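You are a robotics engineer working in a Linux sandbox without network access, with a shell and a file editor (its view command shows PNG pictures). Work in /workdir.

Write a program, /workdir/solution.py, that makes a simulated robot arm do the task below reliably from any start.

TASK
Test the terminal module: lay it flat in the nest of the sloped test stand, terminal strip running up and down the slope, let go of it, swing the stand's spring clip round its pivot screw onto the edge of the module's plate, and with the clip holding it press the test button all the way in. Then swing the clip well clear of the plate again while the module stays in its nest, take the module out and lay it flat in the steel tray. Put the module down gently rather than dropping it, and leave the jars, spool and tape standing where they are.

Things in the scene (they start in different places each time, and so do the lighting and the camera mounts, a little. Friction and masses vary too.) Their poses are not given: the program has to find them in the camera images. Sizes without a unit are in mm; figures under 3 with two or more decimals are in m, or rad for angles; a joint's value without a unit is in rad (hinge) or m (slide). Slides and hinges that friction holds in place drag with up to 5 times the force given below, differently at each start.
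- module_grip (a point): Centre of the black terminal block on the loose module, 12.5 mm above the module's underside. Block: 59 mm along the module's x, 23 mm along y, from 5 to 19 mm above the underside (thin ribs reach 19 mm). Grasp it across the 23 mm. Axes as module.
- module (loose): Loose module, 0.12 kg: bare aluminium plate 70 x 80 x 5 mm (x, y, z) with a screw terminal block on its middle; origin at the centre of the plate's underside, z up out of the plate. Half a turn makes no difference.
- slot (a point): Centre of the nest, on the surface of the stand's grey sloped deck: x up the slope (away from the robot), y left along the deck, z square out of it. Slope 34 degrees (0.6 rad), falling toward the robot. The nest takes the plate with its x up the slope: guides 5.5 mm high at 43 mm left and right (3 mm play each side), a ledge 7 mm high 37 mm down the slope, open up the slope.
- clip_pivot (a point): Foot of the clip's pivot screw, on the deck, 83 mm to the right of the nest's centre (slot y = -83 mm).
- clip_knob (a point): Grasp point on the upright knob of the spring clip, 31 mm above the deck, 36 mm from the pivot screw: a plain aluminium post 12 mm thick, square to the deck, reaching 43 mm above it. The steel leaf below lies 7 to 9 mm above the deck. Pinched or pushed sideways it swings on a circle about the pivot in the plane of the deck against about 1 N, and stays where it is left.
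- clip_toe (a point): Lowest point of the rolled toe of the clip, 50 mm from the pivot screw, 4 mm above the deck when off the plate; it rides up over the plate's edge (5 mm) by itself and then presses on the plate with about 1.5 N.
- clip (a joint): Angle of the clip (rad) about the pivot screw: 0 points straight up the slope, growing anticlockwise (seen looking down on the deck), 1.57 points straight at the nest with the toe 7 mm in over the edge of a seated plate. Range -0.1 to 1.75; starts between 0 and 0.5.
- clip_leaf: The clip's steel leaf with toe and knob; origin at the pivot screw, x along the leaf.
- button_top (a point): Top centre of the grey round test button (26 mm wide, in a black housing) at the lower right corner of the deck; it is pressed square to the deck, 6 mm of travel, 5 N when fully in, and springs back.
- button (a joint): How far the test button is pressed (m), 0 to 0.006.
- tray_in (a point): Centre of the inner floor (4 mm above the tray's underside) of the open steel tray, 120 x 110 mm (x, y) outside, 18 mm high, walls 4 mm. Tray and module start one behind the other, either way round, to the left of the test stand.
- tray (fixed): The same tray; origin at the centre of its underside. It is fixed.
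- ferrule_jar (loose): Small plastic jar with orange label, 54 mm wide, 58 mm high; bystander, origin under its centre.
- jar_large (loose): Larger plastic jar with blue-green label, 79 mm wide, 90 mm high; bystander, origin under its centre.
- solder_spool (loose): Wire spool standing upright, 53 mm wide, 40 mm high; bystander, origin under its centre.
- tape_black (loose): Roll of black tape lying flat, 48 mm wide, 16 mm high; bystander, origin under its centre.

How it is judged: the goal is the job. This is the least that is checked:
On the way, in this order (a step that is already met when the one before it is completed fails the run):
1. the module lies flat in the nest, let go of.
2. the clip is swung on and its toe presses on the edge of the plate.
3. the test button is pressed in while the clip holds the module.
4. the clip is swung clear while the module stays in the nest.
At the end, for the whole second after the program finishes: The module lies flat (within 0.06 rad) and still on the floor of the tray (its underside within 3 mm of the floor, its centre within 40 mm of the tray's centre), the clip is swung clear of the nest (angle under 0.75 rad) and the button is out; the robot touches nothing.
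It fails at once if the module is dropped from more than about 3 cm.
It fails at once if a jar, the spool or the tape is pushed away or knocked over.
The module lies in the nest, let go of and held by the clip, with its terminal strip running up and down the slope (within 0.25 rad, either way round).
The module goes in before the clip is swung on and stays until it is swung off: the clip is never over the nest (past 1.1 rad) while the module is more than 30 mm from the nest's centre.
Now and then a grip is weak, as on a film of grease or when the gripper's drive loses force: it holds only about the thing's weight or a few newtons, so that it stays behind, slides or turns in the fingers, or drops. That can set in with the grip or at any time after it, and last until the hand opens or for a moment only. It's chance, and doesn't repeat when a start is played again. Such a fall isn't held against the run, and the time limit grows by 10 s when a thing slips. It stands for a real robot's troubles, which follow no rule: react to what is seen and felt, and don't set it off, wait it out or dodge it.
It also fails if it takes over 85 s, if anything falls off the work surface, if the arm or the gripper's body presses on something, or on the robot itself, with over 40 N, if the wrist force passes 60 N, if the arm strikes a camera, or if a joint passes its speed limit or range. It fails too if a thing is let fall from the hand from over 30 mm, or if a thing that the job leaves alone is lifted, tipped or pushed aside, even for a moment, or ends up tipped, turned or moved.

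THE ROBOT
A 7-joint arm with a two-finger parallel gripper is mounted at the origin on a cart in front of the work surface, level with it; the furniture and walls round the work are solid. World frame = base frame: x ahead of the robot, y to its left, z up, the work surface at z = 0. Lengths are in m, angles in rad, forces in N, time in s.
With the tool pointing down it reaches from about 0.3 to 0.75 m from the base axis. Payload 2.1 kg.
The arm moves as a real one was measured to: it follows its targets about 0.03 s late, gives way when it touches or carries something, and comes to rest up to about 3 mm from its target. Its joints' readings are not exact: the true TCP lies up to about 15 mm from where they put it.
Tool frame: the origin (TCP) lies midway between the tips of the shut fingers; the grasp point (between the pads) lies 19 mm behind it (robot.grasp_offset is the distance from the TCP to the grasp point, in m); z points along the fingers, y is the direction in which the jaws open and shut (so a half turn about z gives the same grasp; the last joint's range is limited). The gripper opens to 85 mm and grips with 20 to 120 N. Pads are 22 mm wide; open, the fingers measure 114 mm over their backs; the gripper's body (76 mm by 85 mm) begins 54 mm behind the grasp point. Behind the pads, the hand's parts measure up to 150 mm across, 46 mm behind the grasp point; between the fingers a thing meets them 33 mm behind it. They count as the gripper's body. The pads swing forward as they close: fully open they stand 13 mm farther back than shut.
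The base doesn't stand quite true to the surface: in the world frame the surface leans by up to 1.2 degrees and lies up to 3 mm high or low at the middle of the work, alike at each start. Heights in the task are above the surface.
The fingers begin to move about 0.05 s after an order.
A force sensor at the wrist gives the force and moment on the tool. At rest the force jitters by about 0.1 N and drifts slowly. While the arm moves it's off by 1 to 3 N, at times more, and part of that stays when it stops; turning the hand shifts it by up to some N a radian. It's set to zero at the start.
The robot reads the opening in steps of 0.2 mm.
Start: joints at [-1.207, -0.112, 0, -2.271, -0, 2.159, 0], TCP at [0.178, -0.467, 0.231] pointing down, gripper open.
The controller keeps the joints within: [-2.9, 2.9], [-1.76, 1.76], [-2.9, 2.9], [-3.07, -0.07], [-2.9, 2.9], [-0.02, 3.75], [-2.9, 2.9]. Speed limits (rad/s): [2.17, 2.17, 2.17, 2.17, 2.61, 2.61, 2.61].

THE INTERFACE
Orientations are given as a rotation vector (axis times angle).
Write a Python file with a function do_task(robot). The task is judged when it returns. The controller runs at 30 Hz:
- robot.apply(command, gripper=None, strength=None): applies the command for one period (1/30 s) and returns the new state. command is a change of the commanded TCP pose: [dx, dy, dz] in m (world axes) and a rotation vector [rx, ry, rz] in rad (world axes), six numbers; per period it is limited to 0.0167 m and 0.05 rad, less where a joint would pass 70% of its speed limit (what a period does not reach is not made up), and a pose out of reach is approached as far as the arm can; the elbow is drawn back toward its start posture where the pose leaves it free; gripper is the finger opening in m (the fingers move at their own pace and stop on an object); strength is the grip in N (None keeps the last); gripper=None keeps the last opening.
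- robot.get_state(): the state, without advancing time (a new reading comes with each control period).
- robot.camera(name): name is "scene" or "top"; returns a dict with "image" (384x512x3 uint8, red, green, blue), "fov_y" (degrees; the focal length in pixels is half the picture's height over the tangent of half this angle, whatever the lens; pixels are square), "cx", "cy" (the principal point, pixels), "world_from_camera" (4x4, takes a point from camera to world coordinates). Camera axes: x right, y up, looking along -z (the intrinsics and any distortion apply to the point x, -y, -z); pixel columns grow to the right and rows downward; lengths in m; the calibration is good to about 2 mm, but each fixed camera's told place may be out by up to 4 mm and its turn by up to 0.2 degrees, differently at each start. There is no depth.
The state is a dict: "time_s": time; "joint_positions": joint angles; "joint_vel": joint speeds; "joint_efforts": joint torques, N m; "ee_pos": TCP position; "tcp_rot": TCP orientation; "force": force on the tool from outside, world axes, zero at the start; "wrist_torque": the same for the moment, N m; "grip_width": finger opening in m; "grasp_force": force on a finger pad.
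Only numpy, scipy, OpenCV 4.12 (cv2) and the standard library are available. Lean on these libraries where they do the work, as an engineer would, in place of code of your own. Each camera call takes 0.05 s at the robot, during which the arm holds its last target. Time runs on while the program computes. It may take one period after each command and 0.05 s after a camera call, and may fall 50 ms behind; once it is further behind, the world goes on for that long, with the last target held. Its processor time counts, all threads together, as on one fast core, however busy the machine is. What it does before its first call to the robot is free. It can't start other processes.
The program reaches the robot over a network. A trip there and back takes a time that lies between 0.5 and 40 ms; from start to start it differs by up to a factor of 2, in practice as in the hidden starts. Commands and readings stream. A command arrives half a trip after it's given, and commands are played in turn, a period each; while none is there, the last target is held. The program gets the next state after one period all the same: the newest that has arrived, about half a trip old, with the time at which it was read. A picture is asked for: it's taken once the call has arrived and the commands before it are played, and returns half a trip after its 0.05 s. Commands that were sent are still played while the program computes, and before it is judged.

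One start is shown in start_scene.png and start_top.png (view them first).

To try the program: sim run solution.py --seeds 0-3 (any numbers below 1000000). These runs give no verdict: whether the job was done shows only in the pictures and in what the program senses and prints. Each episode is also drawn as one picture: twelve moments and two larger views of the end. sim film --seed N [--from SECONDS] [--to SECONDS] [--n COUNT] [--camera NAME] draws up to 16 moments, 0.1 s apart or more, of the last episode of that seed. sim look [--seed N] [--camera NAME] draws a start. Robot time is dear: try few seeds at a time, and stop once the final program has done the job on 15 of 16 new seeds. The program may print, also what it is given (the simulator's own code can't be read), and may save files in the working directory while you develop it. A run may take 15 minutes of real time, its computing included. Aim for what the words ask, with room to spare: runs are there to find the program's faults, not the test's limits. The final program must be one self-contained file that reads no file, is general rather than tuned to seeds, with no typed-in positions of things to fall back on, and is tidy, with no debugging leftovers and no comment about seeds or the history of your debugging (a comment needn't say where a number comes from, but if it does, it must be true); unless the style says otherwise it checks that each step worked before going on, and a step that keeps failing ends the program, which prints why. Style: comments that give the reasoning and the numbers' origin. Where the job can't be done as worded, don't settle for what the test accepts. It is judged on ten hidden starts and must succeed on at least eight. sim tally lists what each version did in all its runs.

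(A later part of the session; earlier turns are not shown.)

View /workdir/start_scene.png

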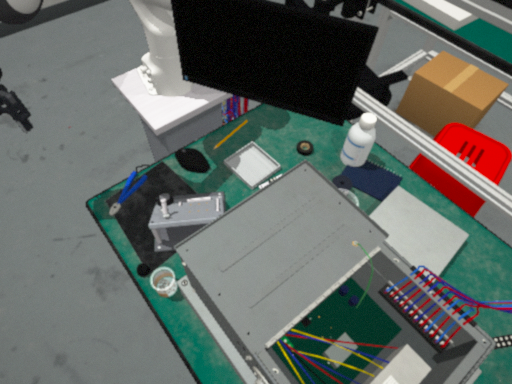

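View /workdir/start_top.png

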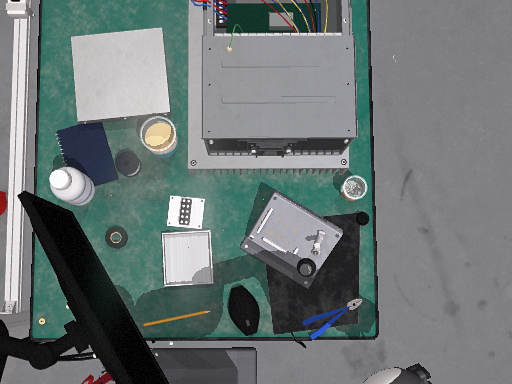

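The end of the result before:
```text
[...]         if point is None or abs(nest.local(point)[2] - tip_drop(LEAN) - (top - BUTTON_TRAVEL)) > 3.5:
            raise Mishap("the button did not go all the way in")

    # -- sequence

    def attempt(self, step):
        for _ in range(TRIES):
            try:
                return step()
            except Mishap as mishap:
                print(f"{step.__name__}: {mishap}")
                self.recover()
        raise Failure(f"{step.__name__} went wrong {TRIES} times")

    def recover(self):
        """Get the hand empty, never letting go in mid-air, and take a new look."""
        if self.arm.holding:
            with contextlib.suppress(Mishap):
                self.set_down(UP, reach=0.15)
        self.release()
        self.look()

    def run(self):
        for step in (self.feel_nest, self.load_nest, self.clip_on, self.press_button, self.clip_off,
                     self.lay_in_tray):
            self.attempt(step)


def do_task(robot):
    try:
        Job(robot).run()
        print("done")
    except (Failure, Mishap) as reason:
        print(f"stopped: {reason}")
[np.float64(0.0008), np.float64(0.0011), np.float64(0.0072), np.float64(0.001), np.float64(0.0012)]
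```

```bash
cd /workdir && cat -n solution.py | sed -n 1,480p
```

```bash
cd /workdir && cat -n solution.py | sed -n 480,920p
```

```text
     1	"""Test the terminal module in the sloped stand, then lay it in the tray.
     2	
     3	The top camera finds the stand, the module and the tray. Camera and joint readings
     4	disagree by up to 2 cm while the nest has 3 mm of play, so the shut fingers first feel
     5	the empty nest; the offset found there turns readings into camera coordinates for the
     6	rest of the run. Heights are always felt, and each step is checked by touch or by a
     7	new picture.
     8	
     9	Lengths are in m and angles in rad; points in a thing's own frame are given in mm.
    10	"Given" numbers are from the task description.
    11	"""
    12	import contextlib
    13	import itertools
    14	from operator import itemgetter
    15	from typing import NamedTuple
    16	
    17	import cv2
    18	import numpy as np
    19	from scipy import ndimage
    20	from scipy.interpolate import make_interp_spline
    21	from scipy.optimize import least_squares
    22	from scipy.spatial import cKDTree
    23	from scipy.spatial.transform import Rotation, Slerp
    24	
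    25	cv2.setNumThreads(1)  # the processor time of all threads counts against the clock
    26	
    27	MM = 1e-3
    28	RATE = 30
    29	UP = np.array([0.0, 0.0, 1.0])
    30	TRIES = 5
    31	FLAT = 0.08  # tilt that the camera can tell from none; it sees tilt to about 0.02
    32	
    33	# Stand, in the frame of the nest. Slope, guide, ledge and clip are given. The rest was
    34	# measured in top pictures, rectified and averaged; the nest's height was triangulated
    35	# with both cameras.
    36	SLOPE = 0.6
    37	NEST_HEIGHT = 0.0645
    38	PINS = np.array([(x, y, 0) for x in (-20, 20) for y in (-20, 0, 20)], float)
    39	DECK = np.array([(-63, -109), (63, 59)], float)
    40	GUIDE_Y = 43
    41	LEDGE_EDGE = (-37, 0, 7)
    42	PIVOT = np.array([0.0, -83.0, 0.0])
    43	KNOB_ARM, KNOB_RADIUS, KNOB_GRIP, KNOB_TOP = 36, 6, 31, 43
    44	CLIP_RANGE = (-0.1, 1.76)
    45	CLIP_ON, CLIP_OFF = np.pi / 2, 0.15
    46	BUTTON_TOP = (-46, -83, 19.5)  # its height was felt
    47	BUTTON_TRAVEL = 6
    48	# Solid outlines: the body up to the top of the ledge, and the side with clip and button.
    49	STAND_BOXES = [((*DECK[0], -90), (*DECK[1], 7)), ((DECK[0, 0], DECK[0, 1], 0), (55, -58, KNOB_TOP))]
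    50	
    51	# Module and tray: sizes given, screw positions measured as for the stand.
    52	PLATE = (70, 80, 5)
    53	BLOCK = (59, 23, 19)
    54	BLOCK_SCREWS = np.array([(x, y, 19) for x in range(-24, 25, 12) for y in (-5, 5)], float)
    55	CORNER_SCREWS = np.array([(x, y, 5) for x in (-29, 29) for y in (-34, 34)], float)
    56	SCREWS = np.vstack([BLOCK_SCREWS, CORNER_SCREWS])
    57	SCREW_SIGNS = np.c_[[1] * len(BLOCK_SCREWS) + [-1] * len(CORNER_SCREWS)]  # light, dark
    58	TRAY = (120, 110, 18)
    59	TRAY_WALL = 4
    60	
    61	# Hand.
    62	PAD_HALF_WIDTH = 11       # given
    63	FINGER_THICKNESS = 7      # at the tip
    64	JAWS_OPEN = 0.046         # 11 mm clear of each side of the block, tips still over the plate
    65	JAWS_SWING = 2.2          # mm that the tips advance when closing from there on the block
    66	GRIP_FORCE = 60
    67	# Square to the deck the wrist would be stretched straight (singular) and the forearm
    68	# would meet the monitor. The hand therefore leans up the slope, about the jaws' axis,
    69	# and takes the module with that same lean so that the plate arrives parallel to the deck.
    70	LEAN = 0.45
    71	# With this heading the lean points to the right, away from both monitor and chassis.
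    72	SIDEWAYS = -np.pi / 2
    73	
    74	first = itemgetter(0)
    75	
    76	
    77	class Failure(Exception):
    78	    """A step cannot be done; the message says why."""
    79	
    80	
    81	class Mishap(Exception):
    82	    """This attempt at a step went wrong; look again and retry."""
    83	
    84	
    85	# ---------------------------------------------------------------------------- geometry
    86	
    87	class Pose(NamedTuple):
    88	    origin: np.ndarray
    89	    rot: Rotation
    90	
    91	    def at(self, *point):
    92	        """World position of a local point (x, y, z in mm), or of an array of them."""
    93	        return self.origin + self.rot.apply(np.squeeze(point) * MM)
    94	
    95	    def local(self, world):
    96	        return self.rot.apply(world - self.origin, inverse=True) / MM
    97	
    98	    def axis(self, index):
    99	        return self.rot.as_matrix()[:, index]
   100	
   101	    @property
   102	    def heading(self):
   103	        return np.arctan2(self.axis(0)[1], self.axis(0)[0])
   104	
   105	    def shifted(self, *offset):
   106	        return Pose(self.at(*offset), self.rot)
   107	
   108	    def turned(self, angle):
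   109	        return Pose(self.origin, self.rot * Rotation.from_euler("z", angle))
   110	
   111	
   112	def level(x, y, z, heading=0.0):
   113	    return Pose(np.array([x, y, z], float), Rotation.from_euler("z", heading))
   114	
   115	
   116	def distance_to_box(points, low, high):
   117	    return np.linalg.norm(points - np.clip(points, low, high), axis=1)
   118	
   119	
   120	def hand_rot(thing, lean=LEAN, roll=0.0, turn=0.0):
   121	    """Fingers down onto a thing, the wrist leaning to its +x (lean) and -y (roll)."""
   122	    return thing.rot * Rotation.from_euler("XYZ", [roll, lean, turn]) * Rotation.from_euler("x", np.pi)
   123	
   124	
   125	def tip_drop(lean, roll=0.0, jaws=0.0):
   126	    """How far (mm) the lowest corner of the fingers lies below the TCP."""
   127	    return PAD_HALF_WIDTH * abs(np.sin(lean)) + (jaws / MM / 2 + FINGER_THICKNESS) * abs(np.sin(roll))
   128	
   129	
   130	# ------------------------------------------------------------------------------ vision
   131	
   132	class Picture:
   133	    """A picture from the top camera, with its calibration."""
   134	
   135	    def __init__(self, shot):
   136	        self.rgb = shot["image"].astype(np.float32)
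   137	        self.grey = self.rgb.mean(axis=2)
   138	        self.blobs = cv2.GaussianBlur(self.grey, (0, 0), 0.8) - cv2.GaussianBlur(self.grey, (0, 0), 1.6)
   139	        self.focal = len(self.rgb) / 2 / np.tan(np.radians(shot["fov_y"]) / 2)
   140	        self.centre = np.array([shot["cx"], shot["cy"]])
   141	        self.axes = shot["world_from_camera"][:3, :3]
   142	        self.eye = shot["world_from_camera"][:3, 3]
   143	
   144	    def project(self, points):
   145	        p = (points - self.eye) @ self.axes
   146	        return self.centre + self.focal * p[..., :2] * [1, -1] / -p[..., 2:]
   147	
   148	    def unproject(self, pixels, height):
   149	        xy = (pixels - self.centre) * [1, -1] / self.focal
   150	        rays = np.column_stack([xy, -np.ones(len(xy))]) @ self.axes.T
   151	        return self.eye + rays * (height - self.eye[2]) / rays[:, 2:]
   152	
   153	    def rectify(self, image, plane, extent, height, step):
   154	        """Resample an image on a plane: rows along its x, columns along its y (mm)."""
   155	        rows, columns = ((extent[1] - extent[0]) / step).astype(int)
   156	        cells = np.float32([(0, 0), (columns, 0), (0, rows), (columns, rows)])
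   157	        corners = plane.at(np.column_stack([extent[0] + step * cells[:, ::-1], [height] * 4]))
   158	        warp = cv2.getPerspectiveTransform(cells, self.project(corners).astype(np.float32))
   159	        return cv2.warpPerspective(image, warp, (columns, rows), borderMode=cv2.BORDER_REPLICATE,
   160	                                   flags=cv2.INTER_LINEAR | cv2.WARP_INVERSE_MAP)
   161	
   162	    def green(self):
   163	        """Where the bench's mat shows. The ratio holds in light and in shadow alike."""
   164	        red, green = self.rgb[..., 0], self.rgb[..., 1]
   165	        return (green - red) / (green + 10) > 0.12
   166	
   167	
   168	BENCH = level(0, 0, 0)
   169	BENCH_EXTENT = np.array([(270, -420), (700, 250)], float)  # what the arm can reach of it
   170	
   171	
   172	def find_stand(picture):
   173	    """Pose of the nest, from the six orange contact pins in it."""
   174	    red, blue = picture.rgb[..., 0], picture.rgb[..., 2]
   175	    orange = (red - blue) / (red + blue + 30)
   176	    orange = np.clip(orange - cv2.medianBlur(orange, 5), 0, None) * (red > picture.rgb[..., 1])
   177	    labels, count = ndimage.label(cv2.dilate((orange > 0.2).astype(np.uint8), np.ones((3, 3))))
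   178	    if count < len(PINS) - 1:
   179	        raise Failure("the pins of the stand are not in the picture")
   180	    pixels = np.array(ndimage.center_of_mass(orange, labels, range(1, count + 1)))[:, ::-1]
   181	    spots = picture.unproject(pixels, NEST_HEIGHT)[:, :2]
   182	
   183	    def nest(x, y, heading):
   184	        return Pose(np.array([x, y, NEST_HEIGHT]), Rotation.from_euler("ZY", [heading, -SLOPE]))
   185	
   186	    def misses(params):
   187	        seen = picture.project(nest(*params).at(PINS))
   188	        return (seen - pixels[nearest.query(seen)[1]]).ravel()
   189	
   190	    # Any two spots 40 mm apart may be the ends of the lower row. The slope rises away
   191	    # from the robot, which settles the half turn.
   192	    nearest, guesses = cKDTree(pixels), []
   193	    for right, left in itertools.permutations(spots, 2):
   194	        row = left - right
   195	        if row[1] > 0 and abs(np.hypot(*row) - 0.040) < 0.003:
   196	            heading = np.arctan2(-row[0], row[1])
   197	            guesses.append([*nest(*(left + right) / 2, heading).at(20, 0, 0)[:2], heading])
   198	    if guesses:
   199	        guess = min(guesses, key=lambda g: np.minimum(np.abs(misses(g)), 2).sum())
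   200	        fit = least_squares(misses, guess, loss="cauchy", f_scale=0.3, x_scale=[MM, MM, 0.03])
   201	        if np.sum(np.hypot(*fit.fun.reshape(-1, 2).T) < 0.7) >= len(PINS) - 1:
   202	            return nest(*fit.x)
   203	    raise Failure("the pins of the stand are not in the picture")
   204	
   205	
   206	def find_tray(picture):
   207	    """Pose of the tray's floor: the light grey patch whose outline has the tray's size."""
   208	    metal = (~picture.green() & (picture.rgb.min(axis=2) > 70)).astype(np.float32)
   209	    mask = (picture.rectify(metal, BENCH, BENCH_EXTENT, TRAY[2] * 0.75, 1) > 0.5).astype(np.uint8)
   210	    # The dark inner sides of the walls cut thin lines into the patch, so it is filled
   211	    # first; opening then parts it from whatever it nearly touches.
   212	    for outline in cv2.findContours(mask, cv2.RETR_LIST, cv2.CHAIN_APPROX_SIMPLE)[0]:
   213	        if cv2.contourArea(outline) < 2 * TRAY[0] * TRAY[1]:
   214	            cv2.drawContours(mask, [outline], 0, 1, cv2.FILLED)
   215	    mask = cv2.morphologyEx(mask, cv2.MORPH_OPEN, cv2.getStructuringElement(cv2.MORPH_ELLIPSE, (25, 25)))
   216	    found = []
   217	    for outline in cv2.findContours(mask, cv2.RETR_EXTERNAL, cv2.CHAIN_APPROX_SIMPLE)[0]:
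   218	        centre, size, degrees = cv2.minAreaRect(np.ascontiguousarray(outline[..., ::-1]))
   219	        heading = np.radians(degrees + (90 if size[0] < size[1] else 0))
   220	        error = np.abs(np.sort(size)[::-1] - TRAY[:2]).max()
   221	        found.append((error, *(BENCH_EXTENT[0] + centre) * MM, (heading + np.pi / 2) % np.pi - np.pi / 2))
   222	    error, x, y, heading = min(found, default=(np.inf, 0, 0, 0))
   223	    if error > 9:
   224	        raise Failure("the tray is not in the picture")
   225	    return level(x, y, TRAY_WALL * MM, heading)
   226	
   227	
   228	MATCH_STEP = 2  # mm, about a pixel
   229	
   230	
   231	def module_template(heading):
   232	    """The middle of the module from above: light plate, black block, light screws."""
   233	    fine = np.arange(-31.75, 32, 0.5)
   234	    points = np.stack(np.meshgrid(fine, fine, [0], indexing="ij"), -1).reshape(-1, 3)
   235	    xy = Rotation.from_euler("z", -heading).apply(points)[:, :2]
   236	    block = np.all(np.abs(xy) < np.divide(BLOCK[:2], 2), axis=1)
   237	    screws = cKDTree(BLOCK_SCREWS[:, :2]).query(xy)[0] < 3.3
   238	    image = (~block | screws).astype(np.float32).reshape(len(fine), -1)
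   239	    return cv2.resize(cv2.GaussianBlur(image, (0, 0), 2), (32, 32), interpolation=cv2.INTER_AREA)
   240	
   241	
   242	TEMPLATES = {a: module_template(a) for a in np.linspace(-np.pi / 2, np.pi / 2, 24, endpoint=False)}
   243	
   244	
   245	def match_module(picture, plane, extent):
   246	    """Best (correlation, pose) of the module lying on a plane within an extent."""
   247	    grey = np.sqrt(picture.grey)  # the root plays down shadows on the plate
   248	    extent = extent + [[-32], [32]]
   249	    view = picture.rectify(grey, plane, extent, BLOCK_SCREWS[0, 2], MATCH_STEP)
   250	    found = []
   251	    for heading, template in TEMPLATES.items():
   252	        _, score, _, (column, row) = cv2.minMaxLoc(cv2.matchTemplate(view, template, cv2.TM_CCOEFF_NORMED))
   253	        found.append((score, *extent[0] + MATCH_STEP * (np.array([row, column]) + 15.5), heading))
   254	    score, x, y, heading = max(found)
   255	    return score, plane.shifted(x, y, 0).turned(heading)
   256	
   257	
   258	def screw_contrast(picture, module, reach, step):
   259	    """Pixels within a reach of where each screw should be, and how screw-like they look."""
   260	    shifts = np.mgrid[-reach:reach + step / 2:step, -reach:reach + step / 2:step].reshape(2, -1).T
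   261	    pixels = picture.project(module.at(SCREWS))[:, None] + shifts
   262	    return pixels, SCREW_SIGNS * cv2.remap(picture.blobs, pixels.astype(np.float32), None, cv2.INTER_CUBIC)
   263	
   264	
   265	def fit_module(picture, start, may_tilt):
   266	    """Refine a pose on the 14 screws; returns how many of them agree, and the pose.
   267	
   268	    The block's screws stand 14 mm above the plate's, so a tilt shifts one set against
   269	    the other. The height cannot be seen from above and stays as it is.
   270	    """
   271	    pixels, contrast = screw_contrast(picture, start, reach=2, step=0.1)  # screws are 5 pixels apart
   272	    seen = pixels[range(len(SCREWS)), contrast.argmax(axis=1)]
   273	
   274	    def moved(params):
   275	        x, y, turn, *tilt = params
   276	        return Pose(start.at(x, y, 0), start.rot * Rotation.from_rotvec([*(tilt or (0, 0)), turn]))
   277	
   278	    fit = least_squares(lambda params: (picture.project(moved(params).at(SCREWS)) - seen).ravel(),
   279	                        np.zeros(5 if may_tilt else 3), loss="cauchy", f_scale=0.3, x_scale="jac", max_nfev=15)
   280	    agree = (np.hypot(*fit.fun.reshape(-1, 2).T) < 0.6) & (contrast.max(axis=1) > 4)
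   281	    return agree.sum(), moved(fit.x)
   282	
   283	
   284	def leaning_guesses(picture, rough):
   285	    """The likeliest poses near a rough one for a module that leans on something."""
   286	    guesses = []
   287	    for angle, direction, turn in itertools.product((0.2, 0.4, 0.55, 0.7, 0.85), np.arange(16) * np.pi / 8,
   288	                                                    (-0.24, -0.12, 0, 0.12, 0.24)):
   289	        rot = rough.rot * Rotation.from_rotvec([angle * np.cos(direction), angle * np.sin(direction), 0])
   290	        pose = Pose(rough.at(0, 0, BLOCK[2]), rot).shifted(0, 0, -BLOCK[2]).turned(turn)
   291	        pixels, contrast = screw_contrast(picture, pose, reach=8, step=0.8)
   292	        score = np.clip(contrast, -15, 15).sum(axis=0)  # no screw may outvote the others
   293	        screw = pose.at(SCREWS[0])
   294	        shift = picture.unproject(pixels[0, [score.argmax()]], screw[2])[0] - screw
   295	        guesses.append((score.max(), Pose(pose.origin + shift, pose.rot)))
   296	    return [pose for _, pose in sorted(guesses, key=first)[-5:]]
   297	
   298	
   299	def find_module(picture, nest):
   300	    """Pose of the module on the bench, in the tray or on the deck, flat or leaning."""
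   301	    on_bench, on_deck = match_module(picture, BENCH, BENCH_EXTENT), match_module(picture, nest, DECK)
   302	    # The module correlates at 0.8 or more, clutter at up to 0.45. A module on the deck
   303	    # also matches at bench level, so the deck has the benefit of the doubt.
   304	    _, rough = on_deck if on_deck[0] > max(on_bench[0] - 0.15, 0.5) else on_bench
   305	    _, flat = fit_module(picture, rough, may_tilt=False)
   306	    screws, pose = fit_module(picture, flat, may_tilt=True)
   307	    if screws < len(SCREWS) - 1:
   308	        fits = [fit_module(picture, guess, may_tilt=True) for guess in leaning_guesses(picture, rough)]
   309	        screws, pose = max([(screws, pose), *fits], key=first)
   310	    if screws < len(BLOCK_SCREWS):
   311	        raise Failure("the module is not to be seen right way up")
   312	    if pose.axis(2) @ flat.axis(2) > np.cos(FLAT):
   313	        return flat
   314	    # It must rest on its lowest corner: slide it along the line of sight until it does.
   315	    sight = picture.eye - pose.origin
   316	    lowest = flat.local(corners_of(pose))[:, 2].min() * MM
   317	    return Pose(pose.origin - sight * lowest / (sight @ flat.axis(2)), pose.rot)
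   318	
   319	
   320	def clip_frame(nest, angle):
   321	    return nest.shifted(*PIVOT).turned(angle)
   322	
   323	
   324	def find_clip(picture, nest):
   325	    """Angle of the clip: where knob top, leaf and toe are brighter than their surroundings.
   326	
   327	    Comparing each part with what lies just round it makes shadows harmless.
   328	    """
   329	    def grid(xs, ys, z):
   330	        return np.array(list(itertools.product(xs, ys, [z])), float)
   331	
   332	    def rings(*radii):
   333	        return np.array([(KNOB_ARM + r * np.cos(a), r * np.sin(a), KNOB_TOP)
   334	                         for r in radii for a in np.arange(16) * np.pi / 8])
   335	
   336	    along = range(12, 31, 3)
   337	    parts = [(2, rings(2, 4.5), rings(8.5, 10.5)),
   338	             (1, grid(along, (-3, 0, 3), 9), grid(along, (-12, -10, 10, 12), 9)),
   339	             (1, grid((49, 51), (-5, -2, 2, 5), 9), grid((46, 50, 54, 58), (-14, -11, 11, 14), 9))]
   340	    light = np.log(picture.grey + 10)
   341	    angles = np.arange(*CLIP_RANGE, 0.025)
   342	    frames = [clip_frame(nest, angle) for angle in angles]
   343	
   344	    def sample(points):
   345	        pixels = picture.project(np.array([frame.at(points) for frame in frames]))
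   346	        return cv2.remap(light, pixels.astype(np.float32), None, cv2.INTER_LINEAR)
   347	
   348	    score = sum(weight * np.clip(np.percentile(sample(inside), 25, axis=1)
   349	                                 - np.percentile(sample(around), 55, axis=1), 0, 0.3)
   350	                for weight, inside, around in parts)
   351	    score = ndimage.gaussian_filter1d(score, 1.5, mode="nearest")
   352	    if score.max() < 0.15:  # the clip scores 0.45 or more, bare deck about 0
   353	        raise Failure("the clip is not to be seen")
   354	    return angles[score.argmax()]
   355	
   356	
   357	def lies_on(module, plane):
   358	    return module.axis(2) @ plane.axis(2) > np.cos(FLAT) and abs(plane.local(module.origin)[2]) < 8
   359	
   360	
   361	def corners_of(module):
   362	    return module.at([(x * PLATE[0] / 2, y * PLATE[1] / 2, 0) for x in (-1, 1) for y in (-1, 1)])
   363	
   364	
   365	def in_nest(module, nest):
   366	    """Between the guides and near the ledge, allowing 1 mm for the camera."""
   367	    x, y, _ = nest.local(corners_of(module)).T
   368	    return lies_on(module, nest) and np.abs(y).max() < GUIDE_Y + 1 and -1.5 < x.min() - LEDGE_EDGE[0] < 7
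   369	
   370	
   371	def in_tray(module, tray):
   372	    inside = np.divide(TRAY[:2], 2) - TRAY_WALL + 2
   373	    return lies_on(module, tray) and np.all(np.abs(tray.local(corners_of(module))[:, :2]) < inside)
   374	
   375	
   376	# --------------------------------------------------------------------------- clearance
   377	
   378	# The arm has the Franka geometry (modified DH: a, d, alpha), which reproduces the
   379	# reported TCP from the reported joints.
   380	LINKS = [(0, 0.333, 0), (0, 0, -np.pi / 2), (0, 0.316, np.pi / 2), (0.0825, 0, np.pi / 2),
   381	         (-0.0825, 0.384, -np.pi / 2), (0, 0, np.pi / 2), (0.088, 0, np.pi / 2)]
   382	TOOL_LENGTH = 0.2804
   383	SPEED_LIMITS = np.array([2.17] * 4 + [2.61] * 3)  # given
   384	WORK_POSTURE = np.array([-0.3, 0.2, 0, -2.3, 0, 2.5, 0])
   385	ELBOW_PULL = np.array([0, 0, 0.5, 0, 0.4, 0, 0])  # in logged moves joints 3 and 5 drift to 0
   386	
   387	# Spheres (link, x, y, z, radius in mm) round the forearm, the wrist with its connector
   388	# and the gripper's body, checked against top pictures and against gentle contacts.
   389	ARM_SPHERES = np.array(
   390	    [(4, 0, 70 - 40 * t, -200 * t, 50 + 5 * t) for t in np.linspace(0, 1, 6)]
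   391	    + [(5, 0, 0, 0, 50), (5, 88, 35, 0, 47), (5, 88, -10, 0, 50),
   392	       (6, 0, 0, 70, 46), (6, 35, 52, 85, 20), (6, 52, 35, 85, 20), (6, 0, 0, 130, 42),
   393	       (6, 0, 0, 175, 42), (6, 0, 56, 212, 19), (6, 0, -56, 212, 19)])
   394	
   395	# The fixed furniture that hems in the work, as keep-out boxes measured with the two
   396	# cameras: frame, opposite corners and the margin wanted, in mm. The margin is widest
   397	# for the monitor, since the forearm's place also depends on where the elbow drifts.
   398	FURNITURE = [(level(0.122, -0.020, 0, 0.524), (0, 0, 105), (485, 25, 389), 20),  # monitor
   399	             (BENCH, (652, -345, 0), (1100, -66, 276), 15),   # chassis
   400	             (BENCH, (637, -380, 0), (1100, -20, 65), 10),    # its heat sink
   401	             (BENCH, (655, -20, 0), (1100, 200, 92), 20),     # back of the bench, with the large jar
   402	             (BENCH, (260, -450, -50), (1100, 350, 0), 10)]   # bench top
   403	
   404	
   405	def link_frames(joints):
   406	    frames, frame = [], np.eye(4)
   407	    for (a, d, alpha), angle in zip(LINKS, joints):
   408	        ca, sa, c, s = np.cos(alpha), np.sin(alpha), np.cos(angle), np.sin(angle)
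   409	        frame = frame @ [[c, -s, 0, a], [s * ca, c * ca, -sa, -d * sa], [s * sa, c * sa, ca, d * ca], [0, 0, 0, 1]]
   410	        frames.append(frame)
   411	    return np.array(frames)
   412	
   413	
   414	def kinematics(joints):
   415	    """Position and rotation matrix of the TCP, and its Jacobian."""
   416	    frames = link_frames(joints)
   417	    axes, origins = frames[:, :3, 2], frames[:, :3, 3]
   418	    tcp = origins[-1] + TOOL_LENGTH * axes[-1]
   419	    return tcp, frames[-1, :3, :3], np.hstack([np.cross(axes, tcp - origins), axes]).T
   420	
   421	
   422	def posture(point, rot):
   423	    """The joints the controller will settle on for a TCP pose, or None if out of reach."""
   424	    joints = WORK_POSTURE.copy()
   425	    joints[6] = joints[0] - Pose(point, rot).heading
   426	    for _ in range(10):
   427	        tcp, matrix, jacobian = kinematics(joints)
   428	        error = np.r_[point - tcp, Rotation.from_matrix(rot.as_matrix() @ matrix.T).as_rotvec()]
   429	        pull = -ELBOW_PULL * joints
   430	        joints += np.clip(pull + np.linalg.lstsq(jacobian, error - jacobian @ pull)[0], -0.3, 0.3)
   431	    # Joint 6 straightens the wrist at pi; joint 7 ends at 2.9.
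   432	    return joints if np.linalg.norm(error) < 0.005 and joints[5] < 3.0 and abs(joints[6]) < 2.7 else None
   433	
   434	
   435	def clearance(joints, obstacles):
   436	    """Least distance (mm) from the arm to the obstacles, beyond their margins."""
   437	    if joints is None:
   438	        return -np.inf
   439	    frames = link_frames(joints)[ARM_SPHERES[:, 0].astype(int)]
   440	    centres = np.einsum("nij,nj->ni", frames[:, :3, :3], ARM_SPHERES[:, 1:4] * MM) + frames[:, :3, 3]
   441	    return min(np.min(distance_to_box(frame.local(centres), low, high) - ARM_SPHERES[:, 4]) - margin
   442	               for frame, low, high, margin in obstacles)
   443	
   444	
   445	# --------------------------------------------------------------------------------- arm
   446	
   447	FAST, CARRY, SLOW = 0.35, 0.25, 0.1  # m/s
   448	TURN_SPEED = 1.1  # rad/s
   449	
   450	
   451	class Arm:
   452	    """Moves and guarded moves of the TCP, in the coordinates of the top camera."""
   453	
   454	    def __init__(self, robot):
   455	        self.robot = robot
   456	        self.state = robot.get_state()
   457	        self.offset = np.zeros(3)  # reading minus camera coordinates
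   458	        self.goal, self.goal_rot = self.point, self.rot
   459	        self.holding = False
   460	
   461	    @property
   462	    def point(self):
   463	        return self.state["ee_pos"] - self.offset
   464	
   465	    @property
   466	    def rot(self):
   467	        return Rotation.from_rotvec(self.state["tcp_rot"])
   468	
   469	    def correct(self, error):
   470	        """Take note that the TCP is really at its supposed place minus error."""
   471	        self.offset = self.offset + error
   472	        self.goal = self.goal - error
   473	
   474	    def command_to(self, goal, goal_rot):
   475	        return np.r_[goal - self.goal, (goal_rot * self.goal_rot.inv()).as_rotvec()]
   476	
   477	    def step(self, goal=None, goal_rot=None, **grip):
   478	        goal = self.goal if goal is None else goal
   479	        goal_rot = self.goal_rot if goal_rot is None else goal_rot
   480	        self.state = self.robot.apply(self.command_to(goal, goal_rot), **grip)
```

```text
   480	        self.state = self.robot.apply(self.command_to(goal, goal_rot), **grip)
   481	        self.goal, self.goal_rot = goal, goal_rot
   482	        if self.holding and self.state["grip_width"] < (BLOCK[1] - 6) * MM:
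   483	            self.holding = False
   484	            raise Mishap("the module slipped out of the fingers")
   485	
   486	    def wait(self, seconds, **grip):
   487	        for _ in range(round(seconds * RATE)):
   488	            self.step(**grip)
   489	
   490	    def plan(self, waypoints):
   491	        """The pose for each period (a function, so fractions do too) and their number.
   492	
   493	        The legs run at constant speed, and a 0.3 s filter rounds the corners.
   494	        """
   495	        times, points, rots = [0.0], [self.goal], [self.goal_rot]
   496	        for point, rot, speed in waypoints:
   497	            angle = (rot * rots[-1].inv()).magnitude()
   498	            times.append(times[-1] + max(np.linalg.norm(point - points[-1]) / speed, angle / TURN_SPEED, 0.01))
   499	            points.append(point)
   500	            rots.append(rot)
   501	        clock = np.minimum(np.arange(0, times[-1] + 1 / RATE, 1 / RATE), times[-1])
   502	        turns = (Slerp(times, Rotation.concatenate(rots))(clock) * rots[0].inv()).as_rotvec()
   503	        path = np.column_stack([np.interp(clock, times, p) for p in np.transpose(points)] + [turns])
   504	        window = np.hanning(11)[1:-1]
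   505	        path = np.pad(path, [(len(window) // 2,), (0,)], "edge")
   506	        path = ndimage.convolve1d(path, window / window.sum(), axis=0, mode="nearest")
   507	        curve = make_interp_spline(range(len(path)), path, k=1)
   508	        return (lambda k: (curve(k)[:3], Rotation.from_rotvec(curve(k)[3:]) * rots[0])), len(path) - 1
   509	
   510	    def move(self, *waypoints, jaws=None):
   511	        """Pass through waypoints (point, rotation, speed); back off if something is hit."""
   512	        pose_at, end = self.plan(waypoints)
   513	        k, forces = 0.0, [self.state["force"]]
   514	        while k < end:
   515	            # The controller drops whatever would take a joint past 70% of its limit,
   516	            # which would lose track of the goal, so the pace is held to 55%.
   517	            jacobian = kinematics(self.state["joint_positions"])[2]
   518	            speeds = np.linalg.lstsq(jacobian, self.command_to(*pose_at(min(k + 1, end))))[0] * RATE
   519	            k = min(k + 1 / max(1, np.abs(speeds / SPEED_LIMITS).max() / 0.55), end)
   520	            self.step(*pose_at(k), gripper=jaws)
   521	            # Turning and moving the hand shift the reading by up to about 10 N in a second.
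   522	            forces = forces[-RATE:] + [self.state["force"]]
   523	            if np.linalg.norm(forces[-1] - forces[0]) > 20:
   524	                for back in (1.5, 3, 4, 5, 5.5):
   525	                    self.step(*pose_at(max(k - back, 0)))
   526	                raise Mishap("the hand ran into something")
   527	
   528	    def settle(self):
   529	        """Come to rest in free space and trim away what friction leaves of the move."""
   530	        self.wait(0.17)
   531	        goal, goal_rot = self.goal, self.goal_rot
   532	        self.goal, self.goal_rot = self.point, self.rot
   533	        self.move((goal, goal_rot, SLOW))
   534	
   535	    def touch(self, direction, reach, speed=0.02, force=5.0, normal=None):
   536	        """Advance until something pushes back, then ease off; the TCP there, or None.
   537	
   538	        A moving arm misreads the force by 1 to 3 N (given), hence the 5 N; a push that
   539	        fades as soon as the arm stops was no contact.
   540	        """
   541	        normal = -direction if normal is None else normal
   542	        self.wait(0.13)
   543	        if np.linalg.norm(self.goal - self.point) > 0.012:
   544	            self.goal, self.goal_rot = self.point, self.rot
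   545	            raise Mishap("the arm is not where it was sent")
   546	        rest = self.state["force"]
   547	        for _ in range(int(reach / speed * RATE)):
   548	            self.step(self.goal + direction * speed / RATE)
   549	            if (self.state["force"] - rest) @ normal > force:
   550	                self.wait(0.1)
   551	                if (self.state["force"] - rest) @ normal > 0.6 * force:
   552	                    point = self.point
   553	                    self.step(self.goal + direction * ((point - self.goal) @ direction))
   554	                    return point
   555	        return None
   556	
   557	    def set_jaws(self, width):
   558	        """Open or close until the fingers stand still."""
   559	        self.wait(0.17, gripper=width, strength=GRIP_FORCE)
   560	        for _ in range(RATE):
   561	            before = self.state["grip_width"]
   562	            self.wait(0.07)
   563	            if abs(self.state["grip_width"] - before) < 0.5 * MM:
   564	                return
   565	
   566	
   567	# --------------------------------------------------------------------------------- job
   568	
   569	CARRY_HEIGHT = 30  # mm above bench, tray floor or deck
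   570	HOVER_HEIGHT = 19  # mm; leaves room for a module that has sagged in the fingers
   571	GATE = (-30, 90, CARRY_HEIGHT)  # beside the low end of the deck: the module's way in and out
   572	
   573	
   574	class Job:
   575	    def __init__(self, robot):
   576	        self.arm = Arm(robot)
   577	        self.picture = Picture(robot.camera("top"))
   578	        self.nest = find_stand(self.picture)
   579	        self.tray = find_tray(self.picture)
   580	        self.module = find_module(self.picture, self.nest)
   581	        self.clip = find_clip(self.picture, self.nest)
   582	        self.deck_rot = hand_rot(self.nest)
   583	        # Half of the tray's 16 mm of play goes to keeping the knuckles off the heat sink.
   584	        self.tray_spot = self.tray.shifted(-8, 0, 0).turned(SIDEWAYS)
   585	        self.obstacles = FURNITURE + [(self.nest, *STAND_BOXES[0], 10)]
   586	        # The raised knob is the highest point of the stand.
   587	        self.over_stand = self.nest.at(KNOB_ARM + KNOB_RADIUS, 0, KNOB_TOP)[2] + 0.02
   588	        # How far (mm) arm and fingers yield to the clip's drag; updated after each swing.
   589	        self.give = 10
   590	
   591	    def above(self, point):
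   592	        return np.array([point[0], point[1], max(point[2], self.over_stand)])
   593	
   594	    def look(self):
   595	        """Draw the empty hand back to the right of the stand and see module and clip anew."""
   596	        arm = self.arm
   597	        aside = self.above(self.nest.origin + [-0.13, -0.15, 0])
   598	        # Leaning to the right takes the forearm out of the camera's way too.
   599	        rot = Rotation.from_euler("x", 0.3) * self.deck_rot
   600	        arm.move((self.above(arm.goal), arm.goal_rot, CARRY), (aside, rot, FAST))
   601	        self.picture = Picture(arm.robot.camera("top"))
   602	        self.module = find_module(self.picture, self.nest)
   603	        self.clip = find_clip(self.picture, self.nest)
   604	
   605	    def reach_down(self, point, rot, jaws, normal):
   606	        """Cross over the stand, then come down along a surface's normal to a point."""
   607	        near = point + 0.015 * normal
   608	        self.arm.move((self.above(self.arm.goal), self.arm.goal_rot, CARRY), (self.above(near), rot, FAST),
   609	                      (near, rot, CARRY), (point, rot, SLOW), jaws=jaws)
   610	
   611	    # -- registering the hand to the stand
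   612	
   613	    def feel_nest(self):
   614	        """Touch deck, left guide and ledge with the shut fingers; each fixes one axis."""
   615	        arm, nest, rot = self.arm, self.nest, self.deck_rot
   616	        uphill, left, normal = nest.rot.as_matrix().T
   617	        touching = tip_drop(LEAN)
   618	        skimming = touching + 2
   619	
   620	        def feel(what, direction, reach, point_on, towards):
   621	            point = arm.touch(direction, reach, speed=0.025, normal=towards)
   622	            if point is None:
   623	                raise Mishap(f"the fingers did not find the {what}")
   624	            miss = (point - point_on) @ towards
   625	            arm.correct(direction * miss / (direction @ towards))
   626	
   627	        # Readings and camera together may be 24 mm out, mostly across the line of sight.
   628	        self.reach_down(nest.at(0, 8, touching + 20), rot, 0.0, normal)
   629	        feel("deck", -normal, 0.048, nest.at(0, 0, touching), normal)
   630	        arm.move((nest.at(0, 8, skimming), rot, SLOW))
   631	        feel("guide", left, 0.06, nest.at(0, GUIDE_Y - FINGER_THICKNESS, 0), -left)
   632	        # The ledge's edge meets the slanted end face of the fingers.
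   633	        arm.move((nest.at(-5, 10, skimming), rot, SLOW))
   634	        feel("ledge", -uphill, 0.06, nest.at(*LEDGE_EDGE), -rot.apply(UP))
   635	
   636	    # -- handling the module
   637	
   638	    def room(self, module, lean, roll):
   639	        """Clearance of the arm at a module, above it and on the way to or from the stand."""
   640	        point, rot = self.grip_point(module, lean, roll), hand_rot(module, lean, roll)
   641	        turn = Slerp([0, 1], Rotation.concatenate([rot, self.deck_rot]))
   642	        return min(clearance(posture(point + rise * UP + share * (self.nest.origin - point), turn(share)),
   643	                             self.obstacles)
   644	                   for rise, share in ((0, 0), (0.06, 0), (0.05, 0.2), (0.05, 0.4)))
   645	
   646	    def plan_grip(self, module):
   647	        """The (module pose, lean, roll) to grasp with, and whether it suits the nest.
   648	
   649	        Near the robot the monitor calls for a forward lean; further out the chassis
   650	        forbids one. A roll sets the pads askew on the block, so it is the last resort:
   651	        0.1 rad of it is rated as bad as 6 mm of margin lost.
   652	        """
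   653	        ends = [end for end in (module, module.turned(np.pi))
   654	                if np.cos(end.heading - self.nest.heading) > np.cos(2.0)]
   655	        for end, lean in itertools.product(ends, (LEAN, LEAN + 0.12)):
   656	            if self.room(end, lean, 0) >= 0:
   657	                return (end, lean, 0), True
   658	        merit, best = -np.inf, None
   659	        for roll in (0, 0.08, -0.08, 0.16, -0.16, 0.24, -0.24):
   660	            for end, lean in itertools.product(ends, (0, 0.1, -0.1, 0.25, LEAN, 0.6)):
   661	                if merit < -60 * abs(roll):
   662	                    rating = min(self.room(end, lean, roll), 0) - 60 * abs(roll)
   663	                    merit, best = max((merit, best), (rating, (end, lean, roll)), key=first)
   664	        if merit < -30:
   665	            raise Failure("the module lies where the arm cannot reach it")
   666	        return best, False
   667	
   668	    def free_spot(self, module, lean, roll):
   669	        """The nearest bare piece of bench where the module can be regrasped with LEAN."""
   670	        step, margin = 2, 7  # mm
   671	        free = self.picture.rectify(self.picture.green().astype(np.float32), BENCH, BENCH_EXTENT, 0, step)
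   672	        free = cv2.medianBlur((free > 0.5).astype(np.uint8), 5)  # crumbs do not count
   673	        own = (corners_of(module)[:, :2] / MM - BENCH_EXTENT[0])[:, ::-1] / step
   674	        own = cv2.convexHull(np.round(own).astype(np.int32))
   675	        cv2.fillConvexPoly(free, own, 1)
   676	        cv2.polylines(free, [own], True, 1, 3)
   677	        footprint = np.ones([(side + 2 * margin) // step for side in PLATE[1::-1]], np.uint8)
   678	        free = cv2.erode(free, footprint, borderValue=0)
   679	        # Try the nearest free point of each 10 mm square, nearest squares first.
   680	        spots = BENCH_EXTENT[0] + step * np.argwhere(free)
   681	        spots = spots[np.argsort(np.linalg.norm(spots - module.origin[:2] / MM, axis=1))]
   682	        spots = spots[np.sort(np.unique(spots // 10, axis=0, return_index=True)[1])]
   683	        # If the bench has none, as may be after a fall, the floor of the tray will do.
   684	        best_room, best = -10, None
   685	        for spot in [*(level(x, y, 0, SIDEWAYS) for x, y in spots[:25] * MM), self.tray_spot]:
   686	            room = self.room(spot, lean, roll)
   687	            if room > best_room and (room := min(room, self.room(spot, LEAN, 0))) > best_room:
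   688	                best_room, best = room, spot
   689	            if best_room >= 0:
   690	                break
   691	        if best is None:
   692	            raise Failure("there is no room on the bench to regrasp the module")
   693	        return best
   694	
   695	    def grip_point(self, module, lean, roll, gap=0.5, jaws=BLOCK[1] * MM):
   696	        """TCP with the fingers' lowest corner a gap (mm) above the plate.
   697	
   698	        A leaning pad covers more of the block on the side it leans to; the TCP is set
   699	        back so that this patch is over the module's centre of mass.
   700	        """
   701	        return module.at(-11 * np.sin(lean), 0, PLATE[2] + tip_drop(lean, roll, jaws) + gap)
   702	
   703	    def grasp(self, module, lean, roll):
   704	        """From just above: feel the plate, rise a little and close on the block.
   705	
   706	        Returns the module's pose, corrected by the height that was felt.
   707	        """
   708	        arm, normal = self.arm, module.axis(2)
   709	        point = arm.touch(-normal, 0.05)
   710	        if point is None:
   711	            raise Mishap("the fingers did not find the plate")
   712	        point = point + (JAWS_SWING + 0.3) * MM * normal
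   713	        arm.move((point, arm.goal_rot, SLOW))
   714	        arm.set_jaws(0.0)
   715	        # Squeezed, the pads make the block read about 2 mm narrower than it is.
   716	        if not -5 < arm.state["grip_width"] / MM - BLOCK[1] < 5:
   717	            raise Mishap("the fingers did not close on the block")
   718	        arm.holding = True
   719	        height = (point - self.grip_point(module, lean, roll)) @ normal
   720	        return Pose(module.origin + height * normal, module.rot)
   721	
   722	    def release(self):
   723	        self.arm.holding = False
   724	        self.arm.set_jaws(JAWS_OPEN)
   725	
   726	    def grazes_stand(self, start, end):
   727	        """Would the plate come within 4 mm of the stand, going straight between two poses?"""
   728	        plate = np.array([(x * PLATE[0], y * PLATE[1], 0) for x in (-0.5, 0, 0.5) for y in (-0.5, 0, 0.5)])
   729	        turn = Slerp([0, 1], Rotation.concatenate([start.rot, end.rot]))
   730	        points = np.vstack([Pose(start.origin + share * (end.origin - start.origin), turn(share)).at(plate)
   731	                            for share in np.linspace(0, 1, 15)])
   732	        return any(distance_to_box(self.nest.local(points), *box).min() < 4 for box in STAND_BOXES)
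   733	
   734	    def carry(self, module, lean, roll, target):
   735	        """Take the held module to just over a target, staying low all the way.
   736	
   737	        It gets on and off the deck by the gate; should a leg not clear the stand, as
   738	        after a fall, it goes over the top instead.
   739	        """
   740	        stops = [module.shifted(0, 0, CARRY_HEIGHT), target.shifted(0, 0, CARRY_HEIGHT)]
   741	        if self.on_stand(module) != self.on_stand(target):
   742	            stops.insert(1, self.nest.shifted(*GATE))
   743	        if any(self.grazes_stand(*leg) for leg in itertools.pairwise(stops)):
   744	            stops[1:-1] = [Pose(self.above(stop.origin), stop.rot) for stop in (stops[0], stops[-1])]
   745	        route = [(stops[0], SLOW), *((stop, CARRY) for stop in stops[1:]), (target.shifted(0, 0, HOVER_HEIGHT), SLOW)]
   746	        self.arm.move(*[(self.grip_point(pose, lean, roll), hand_rot(pose, lean, roll), speed)
   747	                        for pose, speed in route])
   748	
   749	    def set_down(self, normal, reach=0.045):
   750	        """Lower the held module gently until a surface carries it.
   751	
   752	        Should it have turned in the fingers, it lands on one edge. A further push with
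   753	        the grip eased lets it pivot flat, so that it has nowhere to fall when let go.
   754	        """
   755	        arm = self.arm
   756	        if arm.touch(-normal, reach, force=4.0) is None:
   757	            raise Mishap("the module met nothing to rest on")
   758	        # The squeeze falls by about 30 N per mm of opening, so this leaves some 12 N.
   759	        arm.step(gripper=arm.state["grip_width"] + 1.6 * MM)
   760	        arm.touch(-normal, 0.02, force=9.0)
   761	
   762	    def on_stand(self, module):
   763	        place = self.nest.local(module.origin)
   764	        return place[2] > -8 and np.all((DECK[0] < place[:2]) & (place[:2] < DECK[1]))
   765	
   766	    def take_module(self):
   767	        """Pick the module up with a lean that suits nest and tray, and return that lean."""
   768	        arm = self.arm
   769	        if in_nest(self.module, self.nest):
   770	            # Grasping in the middle draws it away from the guide that the clip pushed it to.
   771	            self.module = self.nest.shifted(self.nest.local(self.module.origin)[0], 0, 0)
   772	        (module, lean, roll), suits = self.plan_grip(self.module)
   773	        spot = None if suits else self.free_spot(module, lean, roll)
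   774	        # The height of a module that leans on something is only a guess.
   775	        gap = 9 if lies_on(module, BENCH) or lies_on(module, self.nest) else 22
   776	        self.reach_down(self.grip_point(module, lean, roll, gap, JAWS_OPEN), hand_rot(module, lean, roll),
   777	                        JAWS_OPEN, module.axis(2))
   778	        module = self.grasp(module, lean, roll)
   779	        if not suits:
   780	            # Turn it sideways, where there is room to lean, and grasp it again.
   781	            self.carry(module, lean, roll, spot)
   782	            self.set_down(UP)
   783	            self.release()
   784	            lean = LEAN
   785	            arm.move((arm.goal + 0.006 * UP, arm.goal_rot, SLOW),
   786	                     (self.grip_point(spot, lean, 0, 8, JAWS_OPEN), hand_rot(spot, lean), SLOW))
   787	            module = self.grasp(spot, lean, 0)
   788	        self.module = module
   789	        return lean
   790	
   791	    def load_nest(self):
   792	        arm, nest = self.arm, self.nest
   793	        if in_nest(self.module, nest):
   794	            return
   795	        lean = self.take_module()
   796	        # Land 7 mm up the slope, as the block may sit a few mm off in the fingers, then
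   797	        # slide down to the ledge just clear of the deck.
   798	        self.carry(self.module, lean, 0, nest.shifted(7, 0, 0))
   799	        arm.settle()
   800	        self.set_down(nest.axis(2))
   801	        arm.move((arm.goal + 0.5 * MM * nest.axis(2), arm.goal_rot, SLOW))
   802	        arm.touch(-nest.axis(0), 0.018, force=4.0)
   803	        self.release()
   804	        self.look()
   805	        if not in_nest(self.module, nest):
   806	            raise Mishap("the module is not seated in the nest")
   807	
   808	    def lay_in_tray(self):
   809	        if in_tray(self.module, self.tray):
   810	            return
   811	        lean = self.take_module()
   812	        self.carry(self.module, lean, 0, self.tray_spot)
   813	        self.set_down(UP)
   814	        self.release()
   815	        self.look()
   816	        if not in_tray(self.module, self.tray):
   817	            raise Mishap("the module is not flat in the tray")
   818	
   819	    # -- clip and button
   820	
   821	    def swing_clip(self, target):
   822	        """Straddle the knob and push it round with the inside of one pad, then look.
   823	
   824	        Pushing leaves the knob free to turn and to rise as the toe climbs the plate.
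   825	        The hand turns with the clip, so the pad always pushes squarely.
   826	        """
   827	        arm, nest = self.arm, self.nest
   828	        way = np.sign(target - self.clip)
   829	        jaws = 38  # mm; the post takes up to 24 between the slanted pads
   830	
   831	        def pushing(angle, gap=0):
   832	            """Hand pose with the pushing pad a gap (mm) behind the knob."""
   833	            rot = hand_rot(nest, turn=angle)
   834	            # Going off, the pad overhangs the post and meets its top edge first.
   835	            overhang = (KNOB_TOP - KNOB_GRIP) * np.tan(LEAN) * np.sin(angle) if way < 0 else 0
   836	            pad = clip_frame(nest, angle).at(KNOB_ARM, -way * (KNOB_RADIUS + overhang + gap), KNOB_GRIP)
   837	            return pad - rot.apply([0, way * jaws / 2 * MM, 0]), rot
   838	
   839	        point, rot = pushing(self.clip, gap=8)
   840	        self.reach_down(point, rot, jaws * MM, -rot.apply(UP))
   841	        arm.move(*[(*pushing(angle, -self.give), 0.04) for angle in np.linspace(self.clip, target, 10)])
   842	        arm.wait(0.1)
   843	        point, rot = pushing(target, gap=4)
   844	        arm.move((point, rot, SLOW), (point - 0.02 * rot.apply(UP), rot, SLOW))
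   845	        self.look()
   846	        self.give = np.clip(self.give + way * (target - self.clip) * KNOB_ARM, 4, 16)
   847	        if not in_nest(self.module, nest):
   848	            raise Failure("the module has left its nest")
   849	
   850	    def clip_on(self):
   851	        # Within 0.2 rad the toe is 3 mm or more in, even with the plate at the far guide.
   852	        self.swing_clip(CLIP_ON)
   853	        if abs(self.clip - CLIP_ON) > 0.2:
   854	            raise Mishap("the clip is not on the plate")
   855	
   856	    def clip_off(self):
   857	        self.swing_clip(CLIP_OFF)
   858	        if self.clip > 0.5:
   859	            raise Mishap("the clip is not clear of the nest")
   860	
   861	    def press_button(self):
   862	        """Press with the fingers' leading corner until the button bottoms."""
   863	        arm, nest = self.arm, self.nest
   864	        x, y, top = BUTTON_TOP
   865	        x -= PAD_HALF_WIDTH * np.cos(LEAN) - 3
   866	        self.reach_down(nest.at(x, y, top + tip_drop(LEAN) + 6), self.deck_rot, 0.0, nest.axis(2))
   867	        # The spring gives 5 N when fully in, so 12 N can only come from the end stop.
   868	        point = arm.touch(-nest.axis(2), 0.025, force=12.0)
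   869	        arm.move((arm.goal + 0.02 * nest.axis(2), arm.goal_rot, SLOW))
   870	        if point is None or abs(nest.local(point)[2] - tip_drop(LEAN) - (top - BUTTON_TRAVEL)) > 3.5:
   871	            raise Mishap("the button did not go all the way in")
   872	
   873	    # -- sequence
   874	
   875	    def attempt(self, step):
   876	        for _ in range(TRIES):
   877	            try:
   878	                return step()
   879	            except Mishap as mishap:
   880	                print(f"{step.__name__}: {mishap}")
   881	                self.recover()
   882	        raise Failure(f"{step.__name__} went wrong {TRIES} times")
   883	
   884	    def recover(self):
   885	        """Get the hand empty, never letting go in mid-air, and take a new look."""
   886	        if self.arm.holding:
   887	            with contextlib.suppress(Mishap):
   888	                self.set_down(UP, reach=0.15)
   889	        self.release()
   890	        self.look()
   891	
   892	    def run(self):
   893	        for step in (self.feel_nest, self.load_nest, self.clip_on, self.press_button, self.clip_off,
   894	                     self.lay_in_tray):
   895	            self.attempt(step)
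   896	
   897	
   898	def do_task(robot):
   899	    try:
   900	        Job(robot).run()
   901	        print("done")
   902	    except (Failure, Mishap) as reason:
   903	        print(f"stopped: {reason}")
```

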